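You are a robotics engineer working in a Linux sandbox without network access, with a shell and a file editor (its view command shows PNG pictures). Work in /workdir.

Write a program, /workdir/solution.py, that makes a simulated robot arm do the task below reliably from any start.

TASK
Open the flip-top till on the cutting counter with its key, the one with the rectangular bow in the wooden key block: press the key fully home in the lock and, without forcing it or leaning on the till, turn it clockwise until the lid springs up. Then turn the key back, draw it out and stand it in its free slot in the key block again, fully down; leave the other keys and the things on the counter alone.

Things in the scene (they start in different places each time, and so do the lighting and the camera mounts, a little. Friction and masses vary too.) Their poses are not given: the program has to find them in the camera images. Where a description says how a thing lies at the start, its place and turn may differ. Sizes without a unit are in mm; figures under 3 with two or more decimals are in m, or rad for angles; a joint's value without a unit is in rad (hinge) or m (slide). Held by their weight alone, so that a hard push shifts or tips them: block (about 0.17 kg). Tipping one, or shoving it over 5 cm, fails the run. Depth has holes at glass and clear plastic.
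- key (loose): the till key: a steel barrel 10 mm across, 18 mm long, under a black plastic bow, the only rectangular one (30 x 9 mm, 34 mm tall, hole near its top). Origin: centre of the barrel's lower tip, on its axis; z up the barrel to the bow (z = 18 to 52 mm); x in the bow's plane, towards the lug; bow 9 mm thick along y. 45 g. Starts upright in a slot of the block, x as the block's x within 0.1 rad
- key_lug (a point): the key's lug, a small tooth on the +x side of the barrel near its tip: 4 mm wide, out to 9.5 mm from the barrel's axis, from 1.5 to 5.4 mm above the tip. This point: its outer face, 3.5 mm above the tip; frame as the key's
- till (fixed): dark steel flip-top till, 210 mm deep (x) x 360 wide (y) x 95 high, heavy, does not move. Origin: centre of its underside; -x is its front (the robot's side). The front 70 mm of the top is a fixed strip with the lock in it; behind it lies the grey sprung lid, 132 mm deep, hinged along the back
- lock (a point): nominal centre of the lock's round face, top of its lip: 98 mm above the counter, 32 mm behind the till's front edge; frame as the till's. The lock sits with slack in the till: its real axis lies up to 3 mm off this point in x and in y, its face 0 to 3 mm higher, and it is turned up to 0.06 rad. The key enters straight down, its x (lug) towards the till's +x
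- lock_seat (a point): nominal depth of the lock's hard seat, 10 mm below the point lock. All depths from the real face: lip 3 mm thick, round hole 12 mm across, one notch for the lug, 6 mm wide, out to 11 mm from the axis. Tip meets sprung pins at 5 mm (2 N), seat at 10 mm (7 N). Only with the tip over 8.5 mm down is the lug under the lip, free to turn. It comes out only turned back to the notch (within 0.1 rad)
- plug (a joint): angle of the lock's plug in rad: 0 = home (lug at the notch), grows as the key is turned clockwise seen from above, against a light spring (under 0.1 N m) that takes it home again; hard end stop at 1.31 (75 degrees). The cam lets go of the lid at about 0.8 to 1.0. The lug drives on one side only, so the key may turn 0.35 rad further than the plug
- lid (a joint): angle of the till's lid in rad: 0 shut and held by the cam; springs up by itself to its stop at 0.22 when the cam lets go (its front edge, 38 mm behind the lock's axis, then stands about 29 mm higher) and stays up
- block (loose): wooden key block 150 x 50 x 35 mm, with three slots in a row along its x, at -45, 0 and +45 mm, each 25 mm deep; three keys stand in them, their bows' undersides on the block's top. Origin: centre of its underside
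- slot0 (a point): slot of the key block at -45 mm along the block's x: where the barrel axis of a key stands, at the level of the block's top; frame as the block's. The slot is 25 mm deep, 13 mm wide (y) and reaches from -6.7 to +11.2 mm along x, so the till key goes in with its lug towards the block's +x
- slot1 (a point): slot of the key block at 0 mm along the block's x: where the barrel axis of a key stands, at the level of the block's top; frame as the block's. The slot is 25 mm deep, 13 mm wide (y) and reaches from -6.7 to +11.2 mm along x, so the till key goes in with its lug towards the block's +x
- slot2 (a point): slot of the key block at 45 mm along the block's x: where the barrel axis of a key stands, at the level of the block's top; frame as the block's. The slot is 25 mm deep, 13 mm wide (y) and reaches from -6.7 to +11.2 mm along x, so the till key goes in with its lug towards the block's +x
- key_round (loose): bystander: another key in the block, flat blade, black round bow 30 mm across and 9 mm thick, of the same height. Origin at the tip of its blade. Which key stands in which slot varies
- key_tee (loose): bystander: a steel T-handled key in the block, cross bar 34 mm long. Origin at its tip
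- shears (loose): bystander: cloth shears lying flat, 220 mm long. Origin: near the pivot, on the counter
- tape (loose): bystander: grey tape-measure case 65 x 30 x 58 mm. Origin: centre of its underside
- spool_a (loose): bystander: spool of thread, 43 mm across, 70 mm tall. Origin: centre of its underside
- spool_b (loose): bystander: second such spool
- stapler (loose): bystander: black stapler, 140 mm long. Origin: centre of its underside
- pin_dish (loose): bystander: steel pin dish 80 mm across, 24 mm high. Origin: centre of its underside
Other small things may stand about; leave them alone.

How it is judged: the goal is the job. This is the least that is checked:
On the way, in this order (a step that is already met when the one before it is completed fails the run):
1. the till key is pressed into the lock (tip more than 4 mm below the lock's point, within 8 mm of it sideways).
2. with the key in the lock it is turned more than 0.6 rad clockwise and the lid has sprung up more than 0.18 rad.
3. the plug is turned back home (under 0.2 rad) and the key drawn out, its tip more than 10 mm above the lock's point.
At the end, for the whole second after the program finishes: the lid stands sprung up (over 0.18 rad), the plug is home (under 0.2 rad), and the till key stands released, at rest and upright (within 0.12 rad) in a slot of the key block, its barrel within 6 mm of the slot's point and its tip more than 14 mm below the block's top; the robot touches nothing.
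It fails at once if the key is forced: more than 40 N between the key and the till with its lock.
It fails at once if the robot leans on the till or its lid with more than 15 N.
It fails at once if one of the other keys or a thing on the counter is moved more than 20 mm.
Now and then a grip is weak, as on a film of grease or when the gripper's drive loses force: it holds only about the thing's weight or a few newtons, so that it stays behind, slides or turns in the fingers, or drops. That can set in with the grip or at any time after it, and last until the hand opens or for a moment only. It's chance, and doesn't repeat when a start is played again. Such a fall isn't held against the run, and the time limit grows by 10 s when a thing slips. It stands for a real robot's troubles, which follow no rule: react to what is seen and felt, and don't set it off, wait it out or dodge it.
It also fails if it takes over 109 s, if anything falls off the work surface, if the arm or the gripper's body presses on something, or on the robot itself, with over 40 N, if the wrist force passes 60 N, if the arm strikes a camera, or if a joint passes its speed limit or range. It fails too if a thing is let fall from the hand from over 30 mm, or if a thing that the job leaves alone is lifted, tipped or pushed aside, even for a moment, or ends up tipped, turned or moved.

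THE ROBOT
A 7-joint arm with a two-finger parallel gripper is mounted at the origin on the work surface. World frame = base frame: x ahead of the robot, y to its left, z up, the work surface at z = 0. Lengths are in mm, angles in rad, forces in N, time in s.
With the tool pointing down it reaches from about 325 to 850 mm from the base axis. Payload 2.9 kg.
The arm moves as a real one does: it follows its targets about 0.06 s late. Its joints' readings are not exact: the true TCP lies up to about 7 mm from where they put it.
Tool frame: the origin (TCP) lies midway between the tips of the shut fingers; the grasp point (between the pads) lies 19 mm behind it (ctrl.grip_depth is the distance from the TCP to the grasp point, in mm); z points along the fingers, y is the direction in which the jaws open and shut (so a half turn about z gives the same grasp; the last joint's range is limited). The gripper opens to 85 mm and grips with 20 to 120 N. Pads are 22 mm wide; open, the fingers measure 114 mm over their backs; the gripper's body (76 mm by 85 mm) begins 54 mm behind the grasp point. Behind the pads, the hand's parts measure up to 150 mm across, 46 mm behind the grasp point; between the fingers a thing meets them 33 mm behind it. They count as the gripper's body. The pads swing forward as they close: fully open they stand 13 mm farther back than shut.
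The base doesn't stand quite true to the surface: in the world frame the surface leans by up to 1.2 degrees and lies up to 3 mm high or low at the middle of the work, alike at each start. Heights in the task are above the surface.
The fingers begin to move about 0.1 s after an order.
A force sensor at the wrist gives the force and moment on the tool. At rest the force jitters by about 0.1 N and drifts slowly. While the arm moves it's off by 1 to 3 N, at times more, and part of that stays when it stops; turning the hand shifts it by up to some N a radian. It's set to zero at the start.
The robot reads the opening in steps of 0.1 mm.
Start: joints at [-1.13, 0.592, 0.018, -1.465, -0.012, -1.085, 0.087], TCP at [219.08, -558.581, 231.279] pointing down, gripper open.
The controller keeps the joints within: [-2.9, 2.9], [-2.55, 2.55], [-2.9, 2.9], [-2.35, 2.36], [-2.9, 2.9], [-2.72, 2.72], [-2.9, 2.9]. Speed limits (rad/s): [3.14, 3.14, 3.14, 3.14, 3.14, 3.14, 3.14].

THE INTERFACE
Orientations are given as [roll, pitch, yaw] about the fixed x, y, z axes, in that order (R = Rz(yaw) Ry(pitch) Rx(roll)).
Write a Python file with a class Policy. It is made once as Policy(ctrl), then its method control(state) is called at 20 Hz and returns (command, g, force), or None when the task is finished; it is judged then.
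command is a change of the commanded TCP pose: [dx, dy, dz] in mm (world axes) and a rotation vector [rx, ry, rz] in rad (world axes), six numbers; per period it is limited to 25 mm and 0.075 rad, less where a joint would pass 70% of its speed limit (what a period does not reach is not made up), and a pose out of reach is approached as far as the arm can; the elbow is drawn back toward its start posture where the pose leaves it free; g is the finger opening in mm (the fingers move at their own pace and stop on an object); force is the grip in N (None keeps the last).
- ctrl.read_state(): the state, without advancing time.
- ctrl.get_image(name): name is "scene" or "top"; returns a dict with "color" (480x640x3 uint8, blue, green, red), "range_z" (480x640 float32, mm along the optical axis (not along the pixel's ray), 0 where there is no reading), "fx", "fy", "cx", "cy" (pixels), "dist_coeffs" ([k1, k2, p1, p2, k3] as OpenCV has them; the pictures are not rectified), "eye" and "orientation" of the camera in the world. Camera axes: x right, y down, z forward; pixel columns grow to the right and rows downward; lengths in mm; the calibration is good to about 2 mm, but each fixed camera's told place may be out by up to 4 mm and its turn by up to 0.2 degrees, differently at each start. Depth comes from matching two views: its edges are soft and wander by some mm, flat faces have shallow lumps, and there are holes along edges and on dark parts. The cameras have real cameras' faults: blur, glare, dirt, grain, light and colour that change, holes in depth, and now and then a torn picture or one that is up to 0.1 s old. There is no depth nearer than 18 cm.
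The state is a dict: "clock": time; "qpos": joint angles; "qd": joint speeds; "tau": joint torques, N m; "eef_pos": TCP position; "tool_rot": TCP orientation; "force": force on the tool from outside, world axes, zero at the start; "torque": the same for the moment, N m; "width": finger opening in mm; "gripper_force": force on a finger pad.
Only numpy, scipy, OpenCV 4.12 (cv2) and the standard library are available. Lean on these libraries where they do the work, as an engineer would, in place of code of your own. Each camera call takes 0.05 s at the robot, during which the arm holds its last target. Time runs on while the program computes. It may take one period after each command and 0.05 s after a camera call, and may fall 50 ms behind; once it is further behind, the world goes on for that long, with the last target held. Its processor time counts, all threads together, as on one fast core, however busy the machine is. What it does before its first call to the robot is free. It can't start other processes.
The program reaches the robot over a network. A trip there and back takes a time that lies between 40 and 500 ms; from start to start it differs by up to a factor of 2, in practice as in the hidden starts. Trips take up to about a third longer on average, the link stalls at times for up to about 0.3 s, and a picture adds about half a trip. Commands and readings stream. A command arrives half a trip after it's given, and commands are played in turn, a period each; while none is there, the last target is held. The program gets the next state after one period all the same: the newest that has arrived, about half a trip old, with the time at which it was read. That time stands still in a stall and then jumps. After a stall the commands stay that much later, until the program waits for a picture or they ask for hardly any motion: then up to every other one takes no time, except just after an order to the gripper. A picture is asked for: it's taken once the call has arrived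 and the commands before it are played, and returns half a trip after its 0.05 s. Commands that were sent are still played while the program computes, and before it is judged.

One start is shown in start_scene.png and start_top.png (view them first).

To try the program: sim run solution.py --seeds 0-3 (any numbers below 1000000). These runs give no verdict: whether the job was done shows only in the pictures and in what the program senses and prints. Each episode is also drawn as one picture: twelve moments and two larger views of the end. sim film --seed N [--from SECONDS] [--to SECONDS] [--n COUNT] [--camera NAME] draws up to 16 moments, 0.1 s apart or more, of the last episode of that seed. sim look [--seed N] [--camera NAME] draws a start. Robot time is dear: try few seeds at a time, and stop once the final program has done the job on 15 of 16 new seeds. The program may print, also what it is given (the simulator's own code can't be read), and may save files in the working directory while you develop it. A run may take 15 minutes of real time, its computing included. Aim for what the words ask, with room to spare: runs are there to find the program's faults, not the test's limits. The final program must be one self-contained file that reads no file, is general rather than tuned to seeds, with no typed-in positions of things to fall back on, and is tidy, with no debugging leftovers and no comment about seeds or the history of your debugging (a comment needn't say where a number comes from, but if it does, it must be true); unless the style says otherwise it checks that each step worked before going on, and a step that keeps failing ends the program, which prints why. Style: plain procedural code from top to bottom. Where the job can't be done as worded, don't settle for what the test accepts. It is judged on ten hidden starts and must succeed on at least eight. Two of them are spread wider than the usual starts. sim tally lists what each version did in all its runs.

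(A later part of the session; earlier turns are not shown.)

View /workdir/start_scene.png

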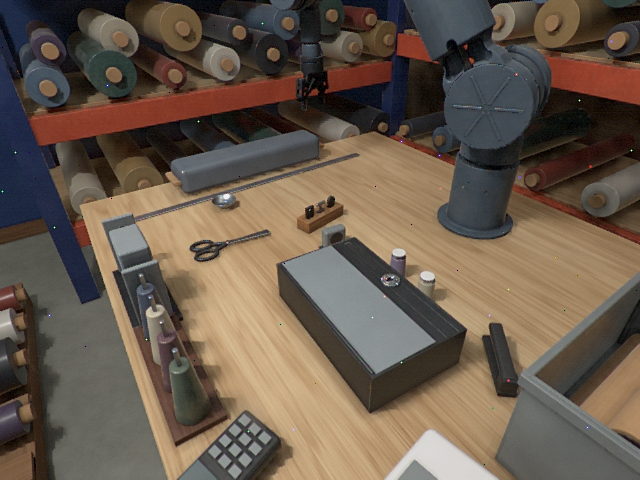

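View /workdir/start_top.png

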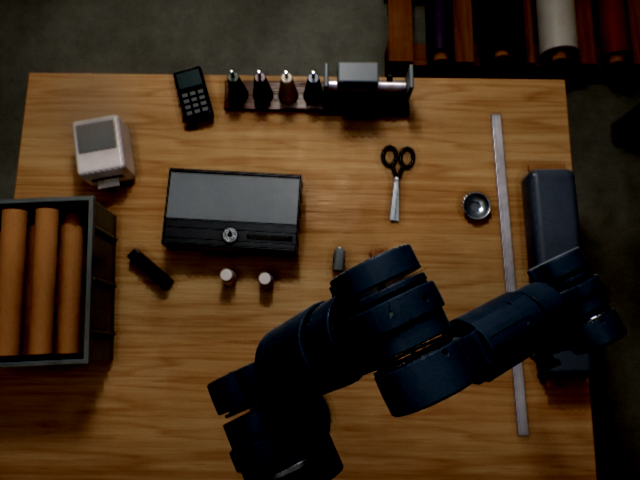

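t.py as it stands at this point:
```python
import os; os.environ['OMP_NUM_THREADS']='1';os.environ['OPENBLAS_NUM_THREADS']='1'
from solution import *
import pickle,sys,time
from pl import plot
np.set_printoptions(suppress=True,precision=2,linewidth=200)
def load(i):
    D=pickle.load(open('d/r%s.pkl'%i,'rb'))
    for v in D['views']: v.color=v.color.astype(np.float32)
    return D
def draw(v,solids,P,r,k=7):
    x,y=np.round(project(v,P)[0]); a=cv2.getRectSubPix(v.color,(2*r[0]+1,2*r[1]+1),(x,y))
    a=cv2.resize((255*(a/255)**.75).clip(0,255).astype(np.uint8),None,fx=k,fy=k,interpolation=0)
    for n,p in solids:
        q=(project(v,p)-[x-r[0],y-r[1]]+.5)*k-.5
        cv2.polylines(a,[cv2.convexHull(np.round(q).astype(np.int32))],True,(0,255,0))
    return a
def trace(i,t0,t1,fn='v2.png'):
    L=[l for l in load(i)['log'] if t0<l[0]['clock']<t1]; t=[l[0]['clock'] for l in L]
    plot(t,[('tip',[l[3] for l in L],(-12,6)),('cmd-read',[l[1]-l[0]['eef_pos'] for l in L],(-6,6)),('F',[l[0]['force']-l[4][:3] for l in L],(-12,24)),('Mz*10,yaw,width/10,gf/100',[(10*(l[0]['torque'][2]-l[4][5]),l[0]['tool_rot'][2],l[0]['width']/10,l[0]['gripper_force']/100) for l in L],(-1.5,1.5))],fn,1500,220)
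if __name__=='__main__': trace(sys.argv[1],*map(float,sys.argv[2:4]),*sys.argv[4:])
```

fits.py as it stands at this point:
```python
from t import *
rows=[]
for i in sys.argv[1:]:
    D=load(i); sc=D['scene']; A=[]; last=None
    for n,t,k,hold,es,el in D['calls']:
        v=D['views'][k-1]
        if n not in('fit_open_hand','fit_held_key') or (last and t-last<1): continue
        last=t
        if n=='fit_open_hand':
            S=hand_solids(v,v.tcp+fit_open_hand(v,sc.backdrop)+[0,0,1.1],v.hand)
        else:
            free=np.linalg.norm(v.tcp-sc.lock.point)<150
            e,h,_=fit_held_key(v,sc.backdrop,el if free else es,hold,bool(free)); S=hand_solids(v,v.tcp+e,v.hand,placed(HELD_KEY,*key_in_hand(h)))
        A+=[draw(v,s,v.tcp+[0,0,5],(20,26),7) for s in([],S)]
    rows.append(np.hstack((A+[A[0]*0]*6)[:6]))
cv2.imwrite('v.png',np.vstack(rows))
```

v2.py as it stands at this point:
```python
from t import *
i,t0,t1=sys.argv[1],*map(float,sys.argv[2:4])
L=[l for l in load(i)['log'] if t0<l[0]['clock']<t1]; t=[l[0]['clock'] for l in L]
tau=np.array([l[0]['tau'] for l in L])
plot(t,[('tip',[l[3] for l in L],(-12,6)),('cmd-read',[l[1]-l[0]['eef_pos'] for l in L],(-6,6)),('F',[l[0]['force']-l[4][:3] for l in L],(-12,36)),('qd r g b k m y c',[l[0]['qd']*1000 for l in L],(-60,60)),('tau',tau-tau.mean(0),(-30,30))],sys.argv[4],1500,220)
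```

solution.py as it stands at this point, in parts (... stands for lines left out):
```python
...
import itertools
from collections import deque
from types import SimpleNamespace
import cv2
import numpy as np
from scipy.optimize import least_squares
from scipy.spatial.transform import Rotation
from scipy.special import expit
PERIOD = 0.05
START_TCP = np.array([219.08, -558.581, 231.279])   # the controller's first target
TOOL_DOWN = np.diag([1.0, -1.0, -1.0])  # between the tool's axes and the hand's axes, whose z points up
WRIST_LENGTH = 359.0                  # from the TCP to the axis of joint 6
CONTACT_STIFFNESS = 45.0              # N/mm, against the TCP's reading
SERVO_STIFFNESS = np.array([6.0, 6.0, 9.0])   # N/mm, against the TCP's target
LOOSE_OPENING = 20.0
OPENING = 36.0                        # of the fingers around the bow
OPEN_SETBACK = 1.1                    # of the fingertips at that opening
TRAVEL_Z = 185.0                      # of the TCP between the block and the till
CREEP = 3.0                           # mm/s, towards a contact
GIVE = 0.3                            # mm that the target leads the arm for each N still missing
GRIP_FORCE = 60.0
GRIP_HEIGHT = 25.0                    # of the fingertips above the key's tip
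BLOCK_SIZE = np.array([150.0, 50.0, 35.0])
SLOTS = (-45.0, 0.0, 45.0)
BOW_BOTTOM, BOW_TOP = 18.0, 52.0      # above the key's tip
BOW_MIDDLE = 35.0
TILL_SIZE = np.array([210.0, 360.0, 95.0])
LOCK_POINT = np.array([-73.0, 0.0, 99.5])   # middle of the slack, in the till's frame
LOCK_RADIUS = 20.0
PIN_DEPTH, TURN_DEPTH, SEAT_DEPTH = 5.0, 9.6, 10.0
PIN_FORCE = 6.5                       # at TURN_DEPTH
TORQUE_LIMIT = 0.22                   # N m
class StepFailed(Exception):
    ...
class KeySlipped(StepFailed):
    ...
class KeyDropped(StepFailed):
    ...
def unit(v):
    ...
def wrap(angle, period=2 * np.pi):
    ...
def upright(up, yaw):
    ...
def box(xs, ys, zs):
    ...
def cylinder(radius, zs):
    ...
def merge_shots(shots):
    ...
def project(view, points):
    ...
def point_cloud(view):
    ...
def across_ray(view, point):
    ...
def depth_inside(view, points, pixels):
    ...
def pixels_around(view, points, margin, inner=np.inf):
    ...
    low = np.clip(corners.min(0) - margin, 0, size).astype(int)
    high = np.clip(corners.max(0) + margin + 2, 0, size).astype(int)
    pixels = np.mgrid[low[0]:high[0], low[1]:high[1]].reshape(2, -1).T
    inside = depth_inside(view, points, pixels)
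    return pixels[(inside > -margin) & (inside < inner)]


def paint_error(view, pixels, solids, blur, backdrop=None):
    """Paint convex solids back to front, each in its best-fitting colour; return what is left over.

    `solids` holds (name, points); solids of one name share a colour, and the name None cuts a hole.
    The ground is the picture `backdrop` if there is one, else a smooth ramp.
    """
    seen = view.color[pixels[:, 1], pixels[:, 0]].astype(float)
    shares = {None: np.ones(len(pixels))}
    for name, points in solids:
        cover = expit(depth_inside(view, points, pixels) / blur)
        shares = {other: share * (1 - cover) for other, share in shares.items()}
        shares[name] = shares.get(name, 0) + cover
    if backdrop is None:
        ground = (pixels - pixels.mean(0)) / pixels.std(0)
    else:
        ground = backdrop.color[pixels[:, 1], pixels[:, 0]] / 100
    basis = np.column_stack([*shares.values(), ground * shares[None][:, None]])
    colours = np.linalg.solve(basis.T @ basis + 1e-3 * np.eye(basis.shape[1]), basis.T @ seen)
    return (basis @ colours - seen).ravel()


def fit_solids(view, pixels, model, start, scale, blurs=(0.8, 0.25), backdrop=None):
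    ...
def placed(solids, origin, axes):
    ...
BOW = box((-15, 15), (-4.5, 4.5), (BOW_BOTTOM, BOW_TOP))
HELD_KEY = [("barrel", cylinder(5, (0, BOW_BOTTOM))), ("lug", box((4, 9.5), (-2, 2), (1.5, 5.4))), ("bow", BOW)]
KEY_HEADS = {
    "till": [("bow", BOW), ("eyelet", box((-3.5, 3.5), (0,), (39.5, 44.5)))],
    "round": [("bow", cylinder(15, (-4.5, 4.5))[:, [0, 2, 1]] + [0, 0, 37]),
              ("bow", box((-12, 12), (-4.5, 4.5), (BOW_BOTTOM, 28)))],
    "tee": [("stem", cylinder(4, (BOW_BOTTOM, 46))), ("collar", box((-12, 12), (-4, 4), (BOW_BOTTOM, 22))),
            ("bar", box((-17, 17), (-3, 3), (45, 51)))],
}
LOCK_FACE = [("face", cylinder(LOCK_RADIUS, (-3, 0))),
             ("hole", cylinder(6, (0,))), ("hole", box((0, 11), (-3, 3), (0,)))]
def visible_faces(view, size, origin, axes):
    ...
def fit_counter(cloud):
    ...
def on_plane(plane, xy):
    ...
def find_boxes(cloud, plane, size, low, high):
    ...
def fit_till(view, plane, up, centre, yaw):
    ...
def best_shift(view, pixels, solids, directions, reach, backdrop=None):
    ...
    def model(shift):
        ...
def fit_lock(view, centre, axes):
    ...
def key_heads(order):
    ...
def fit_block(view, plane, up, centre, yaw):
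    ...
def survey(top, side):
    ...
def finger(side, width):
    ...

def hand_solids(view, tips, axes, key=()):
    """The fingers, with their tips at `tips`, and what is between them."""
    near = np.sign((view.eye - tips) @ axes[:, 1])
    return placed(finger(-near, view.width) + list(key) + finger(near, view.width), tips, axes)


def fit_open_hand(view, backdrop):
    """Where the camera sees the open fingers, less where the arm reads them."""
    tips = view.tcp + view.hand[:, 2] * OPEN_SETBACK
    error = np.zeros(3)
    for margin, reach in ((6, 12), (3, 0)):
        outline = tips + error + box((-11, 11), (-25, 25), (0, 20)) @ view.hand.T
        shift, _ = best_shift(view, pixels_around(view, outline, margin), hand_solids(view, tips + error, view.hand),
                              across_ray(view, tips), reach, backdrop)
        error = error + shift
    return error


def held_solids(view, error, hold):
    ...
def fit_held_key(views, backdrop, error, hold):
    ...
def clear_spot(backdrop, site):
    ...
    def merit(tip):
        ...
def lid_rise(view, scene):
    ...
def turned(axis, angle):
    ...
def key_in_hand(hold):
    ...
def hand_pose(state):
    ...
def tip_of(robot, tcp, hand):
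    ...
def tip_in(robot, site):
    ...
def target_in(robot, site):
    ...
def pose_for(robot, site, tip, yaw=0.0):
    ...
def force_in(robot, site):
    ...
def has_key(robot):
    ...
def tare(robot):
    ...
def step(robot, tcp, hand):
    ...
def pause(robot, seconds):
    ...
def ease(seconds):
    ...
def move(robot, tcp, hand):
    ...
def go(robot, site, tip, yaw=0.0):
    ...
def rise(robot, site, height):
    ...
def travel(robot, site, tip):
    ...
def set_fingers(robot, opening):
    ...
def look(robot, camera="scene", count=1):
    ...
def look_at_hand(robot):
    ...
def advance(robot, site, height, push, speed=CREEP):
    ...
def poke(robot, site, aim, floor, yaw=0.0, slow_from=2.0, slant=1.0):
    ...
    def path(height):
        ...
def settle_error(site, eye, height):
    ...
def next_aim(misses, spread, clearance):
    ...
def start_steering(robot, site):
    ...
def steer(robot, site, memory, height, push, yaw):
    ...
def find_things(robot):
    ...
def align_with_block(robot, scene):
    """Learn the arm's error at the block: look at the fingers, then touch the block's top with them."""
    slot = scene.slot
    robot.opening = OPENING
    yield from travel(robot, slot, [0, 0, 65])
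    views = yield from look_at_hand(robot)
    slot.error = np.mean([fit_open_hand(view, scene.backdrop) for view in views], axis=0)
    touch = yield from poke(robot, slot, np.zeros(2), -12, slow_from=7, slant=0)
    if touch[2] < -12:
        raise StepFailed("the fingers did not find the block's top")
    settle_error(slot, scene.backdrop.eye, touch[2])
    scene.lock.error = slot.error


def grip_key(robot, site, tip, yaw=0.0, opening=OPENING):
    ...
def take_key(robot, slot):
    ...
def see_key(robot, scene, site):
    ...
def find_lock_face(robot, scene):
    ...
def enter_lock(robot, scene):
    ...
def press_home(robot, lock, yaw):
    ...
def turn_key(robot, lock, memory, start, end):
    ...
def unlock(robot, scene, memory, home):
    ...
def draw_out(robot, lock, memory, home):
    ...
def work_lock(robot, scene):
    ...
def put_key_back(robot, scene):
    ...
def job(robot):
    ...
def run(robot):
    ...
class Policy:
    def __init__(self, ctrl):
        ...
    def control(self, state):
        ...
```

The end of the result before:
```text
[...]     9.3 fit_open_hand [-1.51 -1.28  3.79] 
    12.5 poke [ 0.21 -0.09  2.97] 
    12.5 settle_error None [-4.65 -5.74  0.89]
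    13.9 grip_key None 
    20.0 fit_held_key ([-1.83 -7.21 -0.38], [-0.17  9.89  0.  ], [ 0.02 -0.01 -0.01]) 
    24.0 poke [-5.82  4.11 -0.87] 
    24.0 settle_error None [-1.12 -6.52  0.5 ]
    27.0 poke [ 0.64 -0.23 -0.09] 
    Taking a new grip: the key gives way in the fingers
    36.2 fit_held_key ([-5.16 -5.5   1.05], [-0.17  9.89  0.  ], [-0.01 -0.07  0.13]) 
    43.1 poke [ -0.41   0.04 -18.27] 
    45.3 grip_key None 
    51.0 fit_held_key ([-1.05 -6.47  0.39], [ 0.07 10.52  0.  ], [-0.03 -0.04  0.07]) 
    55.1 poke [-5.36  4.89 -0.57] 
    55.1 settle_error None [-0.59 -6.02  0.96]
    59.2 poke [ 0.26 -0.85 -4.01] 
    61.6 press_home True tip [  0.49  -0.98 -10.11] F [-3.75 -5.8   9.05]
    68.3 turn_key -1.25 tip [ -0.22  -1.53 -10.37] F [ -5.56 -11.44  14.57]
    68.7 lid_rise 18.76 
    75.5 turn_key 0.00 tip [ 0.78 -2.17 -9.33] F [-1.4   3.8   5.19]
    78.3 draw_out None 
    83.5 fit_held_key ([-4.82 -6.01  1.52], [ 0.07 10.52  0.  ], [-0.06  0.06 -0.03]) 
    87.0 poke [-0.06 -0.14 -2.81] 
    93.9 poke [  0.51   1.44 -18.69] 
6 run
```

```bash
cd /workdir; cat > fits.py <<'E'
from t import *
rows=[]
for i in sys.argv[1:]:
    D=load(i); sc=D['scene']; A=[draw(sc.backdrop,placed(LOCK_FACE,sc.lock.point,sc.lock.axes),sc.lock.point,(18,22),6)]
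    for n,t,k,hold,es,el in D['calls']:
        v=D['views'][k-1]
        if n!='fit_held_key': continue
        free=np.linalg.norm(v.tcp-sc.lock.point)<190
        e,h,_=fit_held_key([v,v],sc.backdrop,el if free else es,hold); S=held_solids(v,e,h)
        A+=[draw(v,s,v.tcp+[0,0,5],(18,22),6) for s in([],S)]
    rows.append(np.hstack((A+[A[0]*0]*6)[:5]))
cv2.imwrite('v.png',np.vstack(rows))
E
python3 fits.py 0 1 2 3 4 5; python3 v2.py 5 57 79 v2.png; python3 t.py 1 11 32 v3.png;  python3 t.py 5 22 32 v4.png; python3 -c "
import cv2,numpy as np
cv2.imwrite('v3.png',np.vstack([cv2.imread('v3.png'),cv2.imread('v4.png')]))"
```

View /workdir/v.png

View /workdir/v2.png

View /workdir/v3.png

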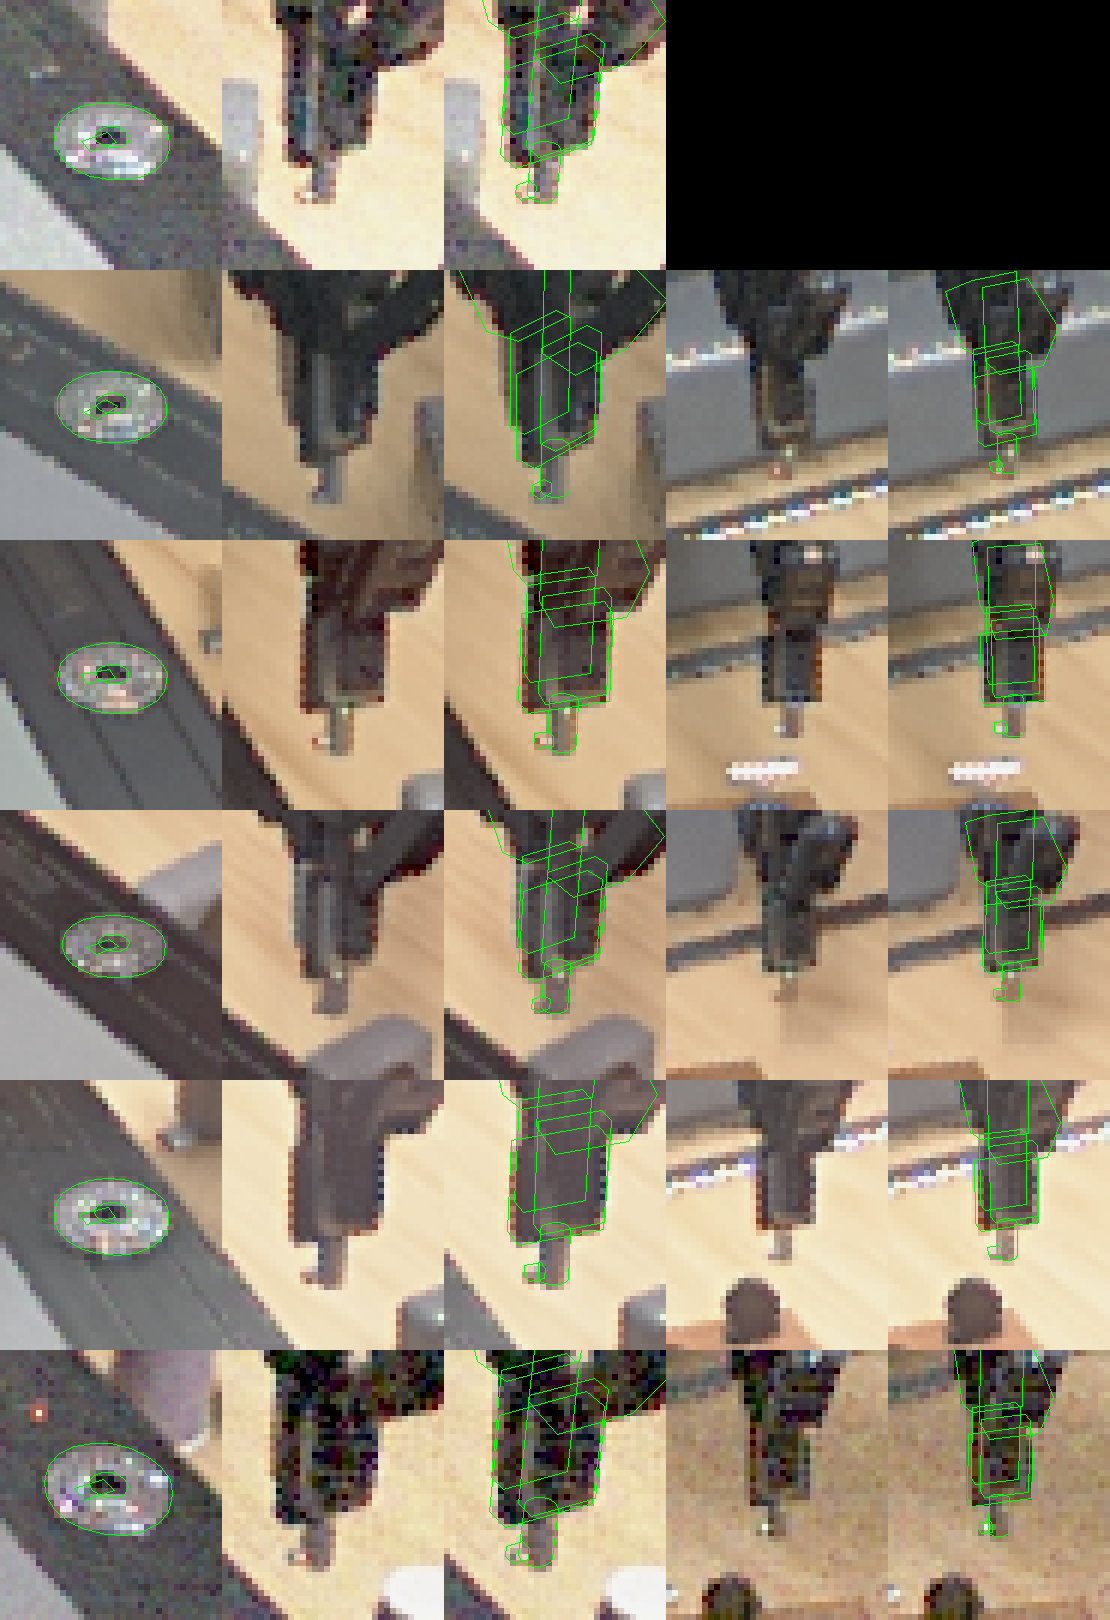

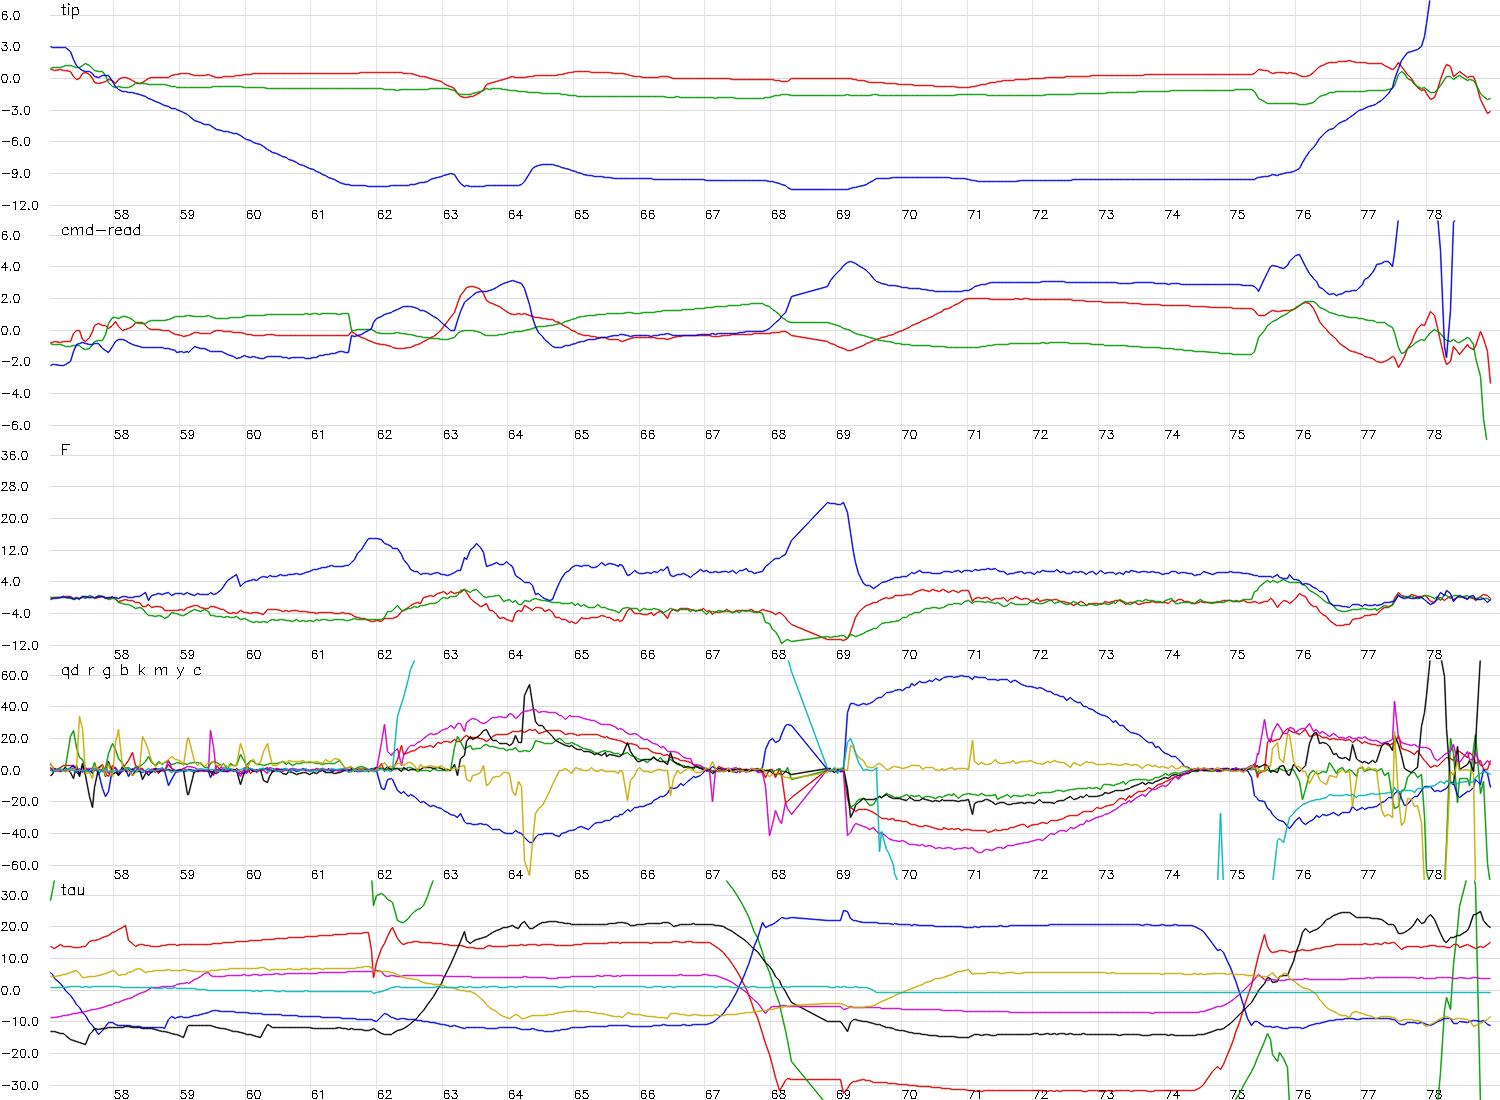

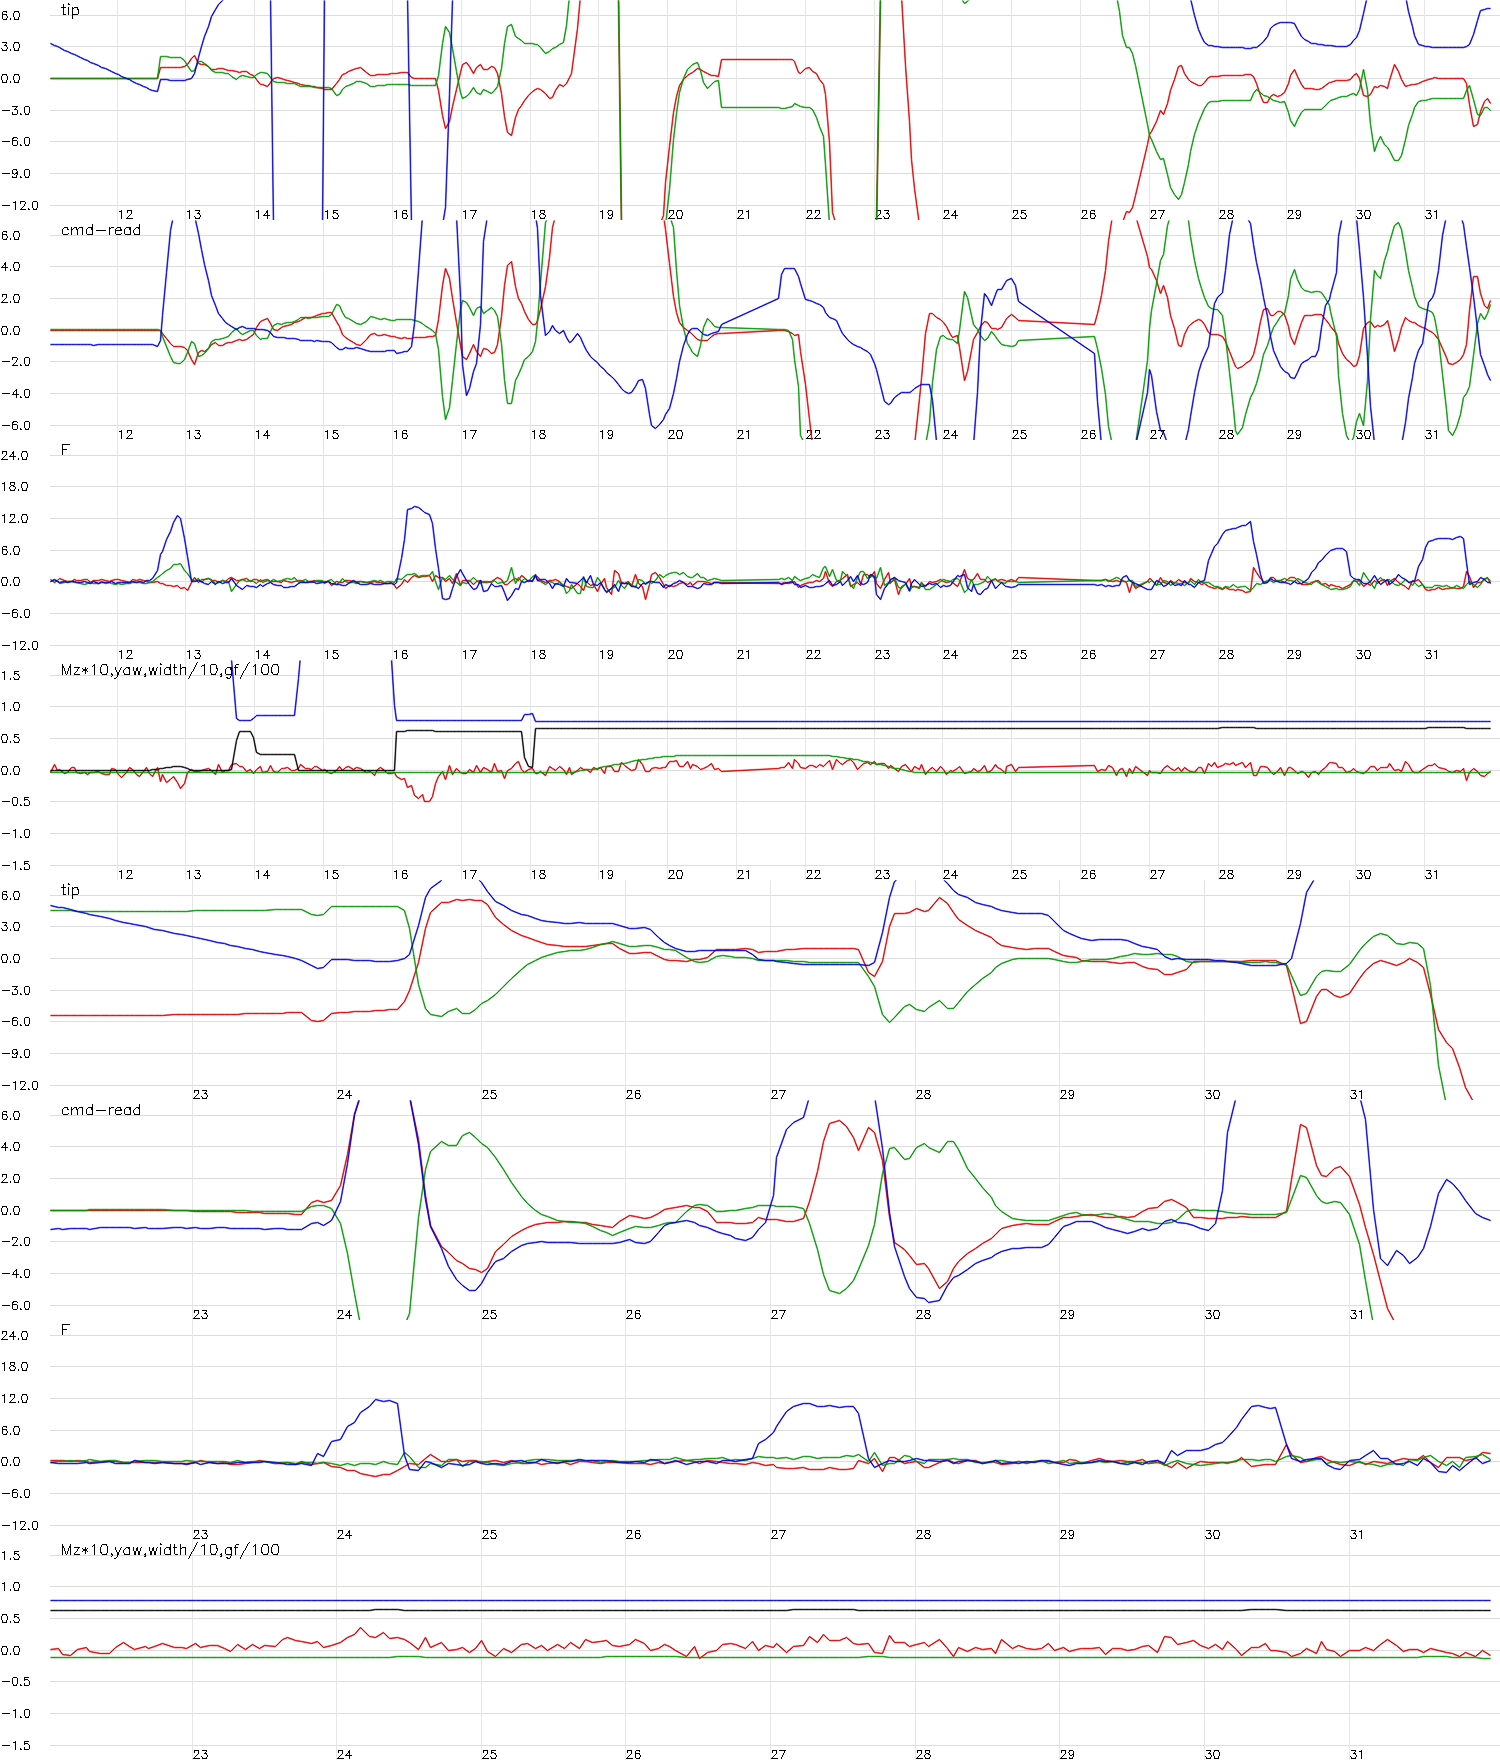

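```bash
cd /workdir; mkdir -p d/a; cp d/r?.pkl d/a/; python3 - <<'E'
s=open('solution.py').read()
s=s.replace("def paint_error(view, pixels, solids, blur, backdrop=None):","def paint_error(view, pixels, solids, blur, backdrop=None, bleed=0.0):").replace("expit(depth_inside(view, points, pixels) / blur)","expit((depth_inside(view, points, pixels) - bleed) / blur)")
open('solution.py','w').write(s)
E
cat > cal.py <<'E'
from t import *
import solution as S
items=[]
for i in sys.argv[1:]:
    D=load(i); sc=D['scene']; seen=set()
    for n,t,k,hold,es,el in D['calls']:
        v=D['views'][k-1]
        if k in seen or n not in('fit_held_key','fit_open_hand'): continue
        seen.add(k)
        if n=='fit_open_hand':
            e=fit_open_hand(v,sc.backdrop)+[0,0,1.1]; sol=hand_solids(v,v.tcp+e,v.hand); hold=None
        else:
            if i=='1': continue
            free=np.linalg.norm(v.tcp-sc.lock.point)<190
            e=fit_held_key([v,v],sc.backdrop,el if free else es,hold)[0]; sol=held_solids(v,e,hold)
        px=pixels_around(v,np.vstack([p for n,p in sol if n!='link']),4)
        items.append((i,v,sc.backdrop,e,hold,px))
def fing(m):
    def f(side,width):
        h=width/2
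        pad=[(x,side*(h+y),z) for x in(-m[0],m[0]) for y,z in((0,m[1]),(m[2],m[3]),(m[4],37.5),(0,37.5))]
        link=[(x,side*(h+y),z) for x in(-m[5],m[5]) for y,z in((m[10],m[6]),(m[7],m[8]),(m[9],60),(2,75))]
        return [('link',np.array(link)),('pad',np.array(pad))]
    return f
def sol(it,m,p):
    i,v,b,e,hold,px=it; S.finger=fing(m); e=e+p[:2]@across_ray(v,v.tcp)
    return hand_solids(v,v.tcp+e,v.hand) if hold is None else held_solids(v,e,hold+[p[3],0,0])
m0=np.array([11,0,7,0,7,12.5,37,17,35,34,2.]); M=len(m0)
def res(x):
    P=x[M:].reshape(-1,4)
    return np.concatenate([paint_error(it[1],it[5],[('d' if n in('pad','link','bow') else n,q) for n,q in sol(it,x[:M],p)],.22,it[2],p[2]) for it,p in zip(items,P)]+[P[:,3]*20,(x[:M]-m0)*3])
r=least_squares(res,np.r_[m0,np.zeros(4*len(items))],loss='soft_l1',f_scale=20,max_nfev=20); x=r.x; print(x[:M]); A=[]
for it,p in zip(items,x[M:].reshape(-1,4)):
    print(it[0],it[1].tcp,it[4],p); A.append(draw(it[1],sol(it,x[:M],p),it[1].tcp+[0,0,5],(16,20),9))
A=(A+[A[0]*0]*18)[:18]
cv2.imwrite('v.png',np.vstack([np.hstack(A[k:k+6]) for k in(0,6,12)]))
E
time python3 cal.py 0 1 2 3 4 5
```

View /workdir/v.png

```text
[  9.64  -0.17   7.96   1.2   11.08  10.3   44.31  12.65  35.34  49.02 -13.81]
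0 [ 452.76 -392.05   94.65] None [ 0.26 -0.96  0.12  0.  ]
0 [498.73 110.8  180.27] [-0.07 10.    0.  ] [-0.48 -1.94  0.58 -1.54]
1 [ 385.33 -433.98   92.21] None [-0.8  -3.24  0.7   0.  ]
2 [ 476.5  -367.27   94.2 ] None [ 0.31 -0.99 -0.04 -0.  ]
2 [532.03  26.03 206.46] [ 0.09 10.16  0.  ] [-0.54 -1.75  0.58 -0.59]
2 [ 429.19 -343.26  106.34] [ 0.09 10.16  0.  ] [-0.17 -0.59  0.25 -0.02]
3 [ 318.66 -385.79   95.46] None [-0.21 -1.18  0.17  0.  ]
3 [447.97  -0.08 176.67] [-0.1   9.99  0.  ] [-0.6  -1.76  0.28 -2.05]
3 [ 289.12 -366.85  106.07] [-0.1   9.99  0.  ] [-1.98 -2.03  0.4  -2.36]
4 [ 442.19 -363.28   94.97] None [-0.49 -1.83  0.21  0.  ]
4 [557.44  92.24 221.28] [ 0.96 10.28  0.  ] [-0.07 -1.24  0.37 -0.02]
4 [ 400.82 -325.96  106.31] [ 0.96 10.28  0.  ] [-0.8  -1.92  0.39 -0.7 ]
5 [ 352.68 -262.05   98.06] None [-0.95 -1.54  0.28 -0.  ]
5 [556.29 196.21 222.92] [-0.17  9.89  0.  ] [-0.63 -1.47  0.45 -1.88]
5 [ 374.54 -267.96  108.22] [-0.17  9.89  0.  ] [-2.16 -1.64  0.35 -2.31]
5 [552.62 197.37 222.68] [ 0.07 10.52  0.  ] [-0.44 -1.14  0.34 -1.23]
5 [ 374.13 -268.03  107.63] [ 0.07 10.52  0.  ] [-1.55 -1.47  0.35 -1.61]

real	0m12.696s
user	0m12.069s
sys	0m0.508s
```

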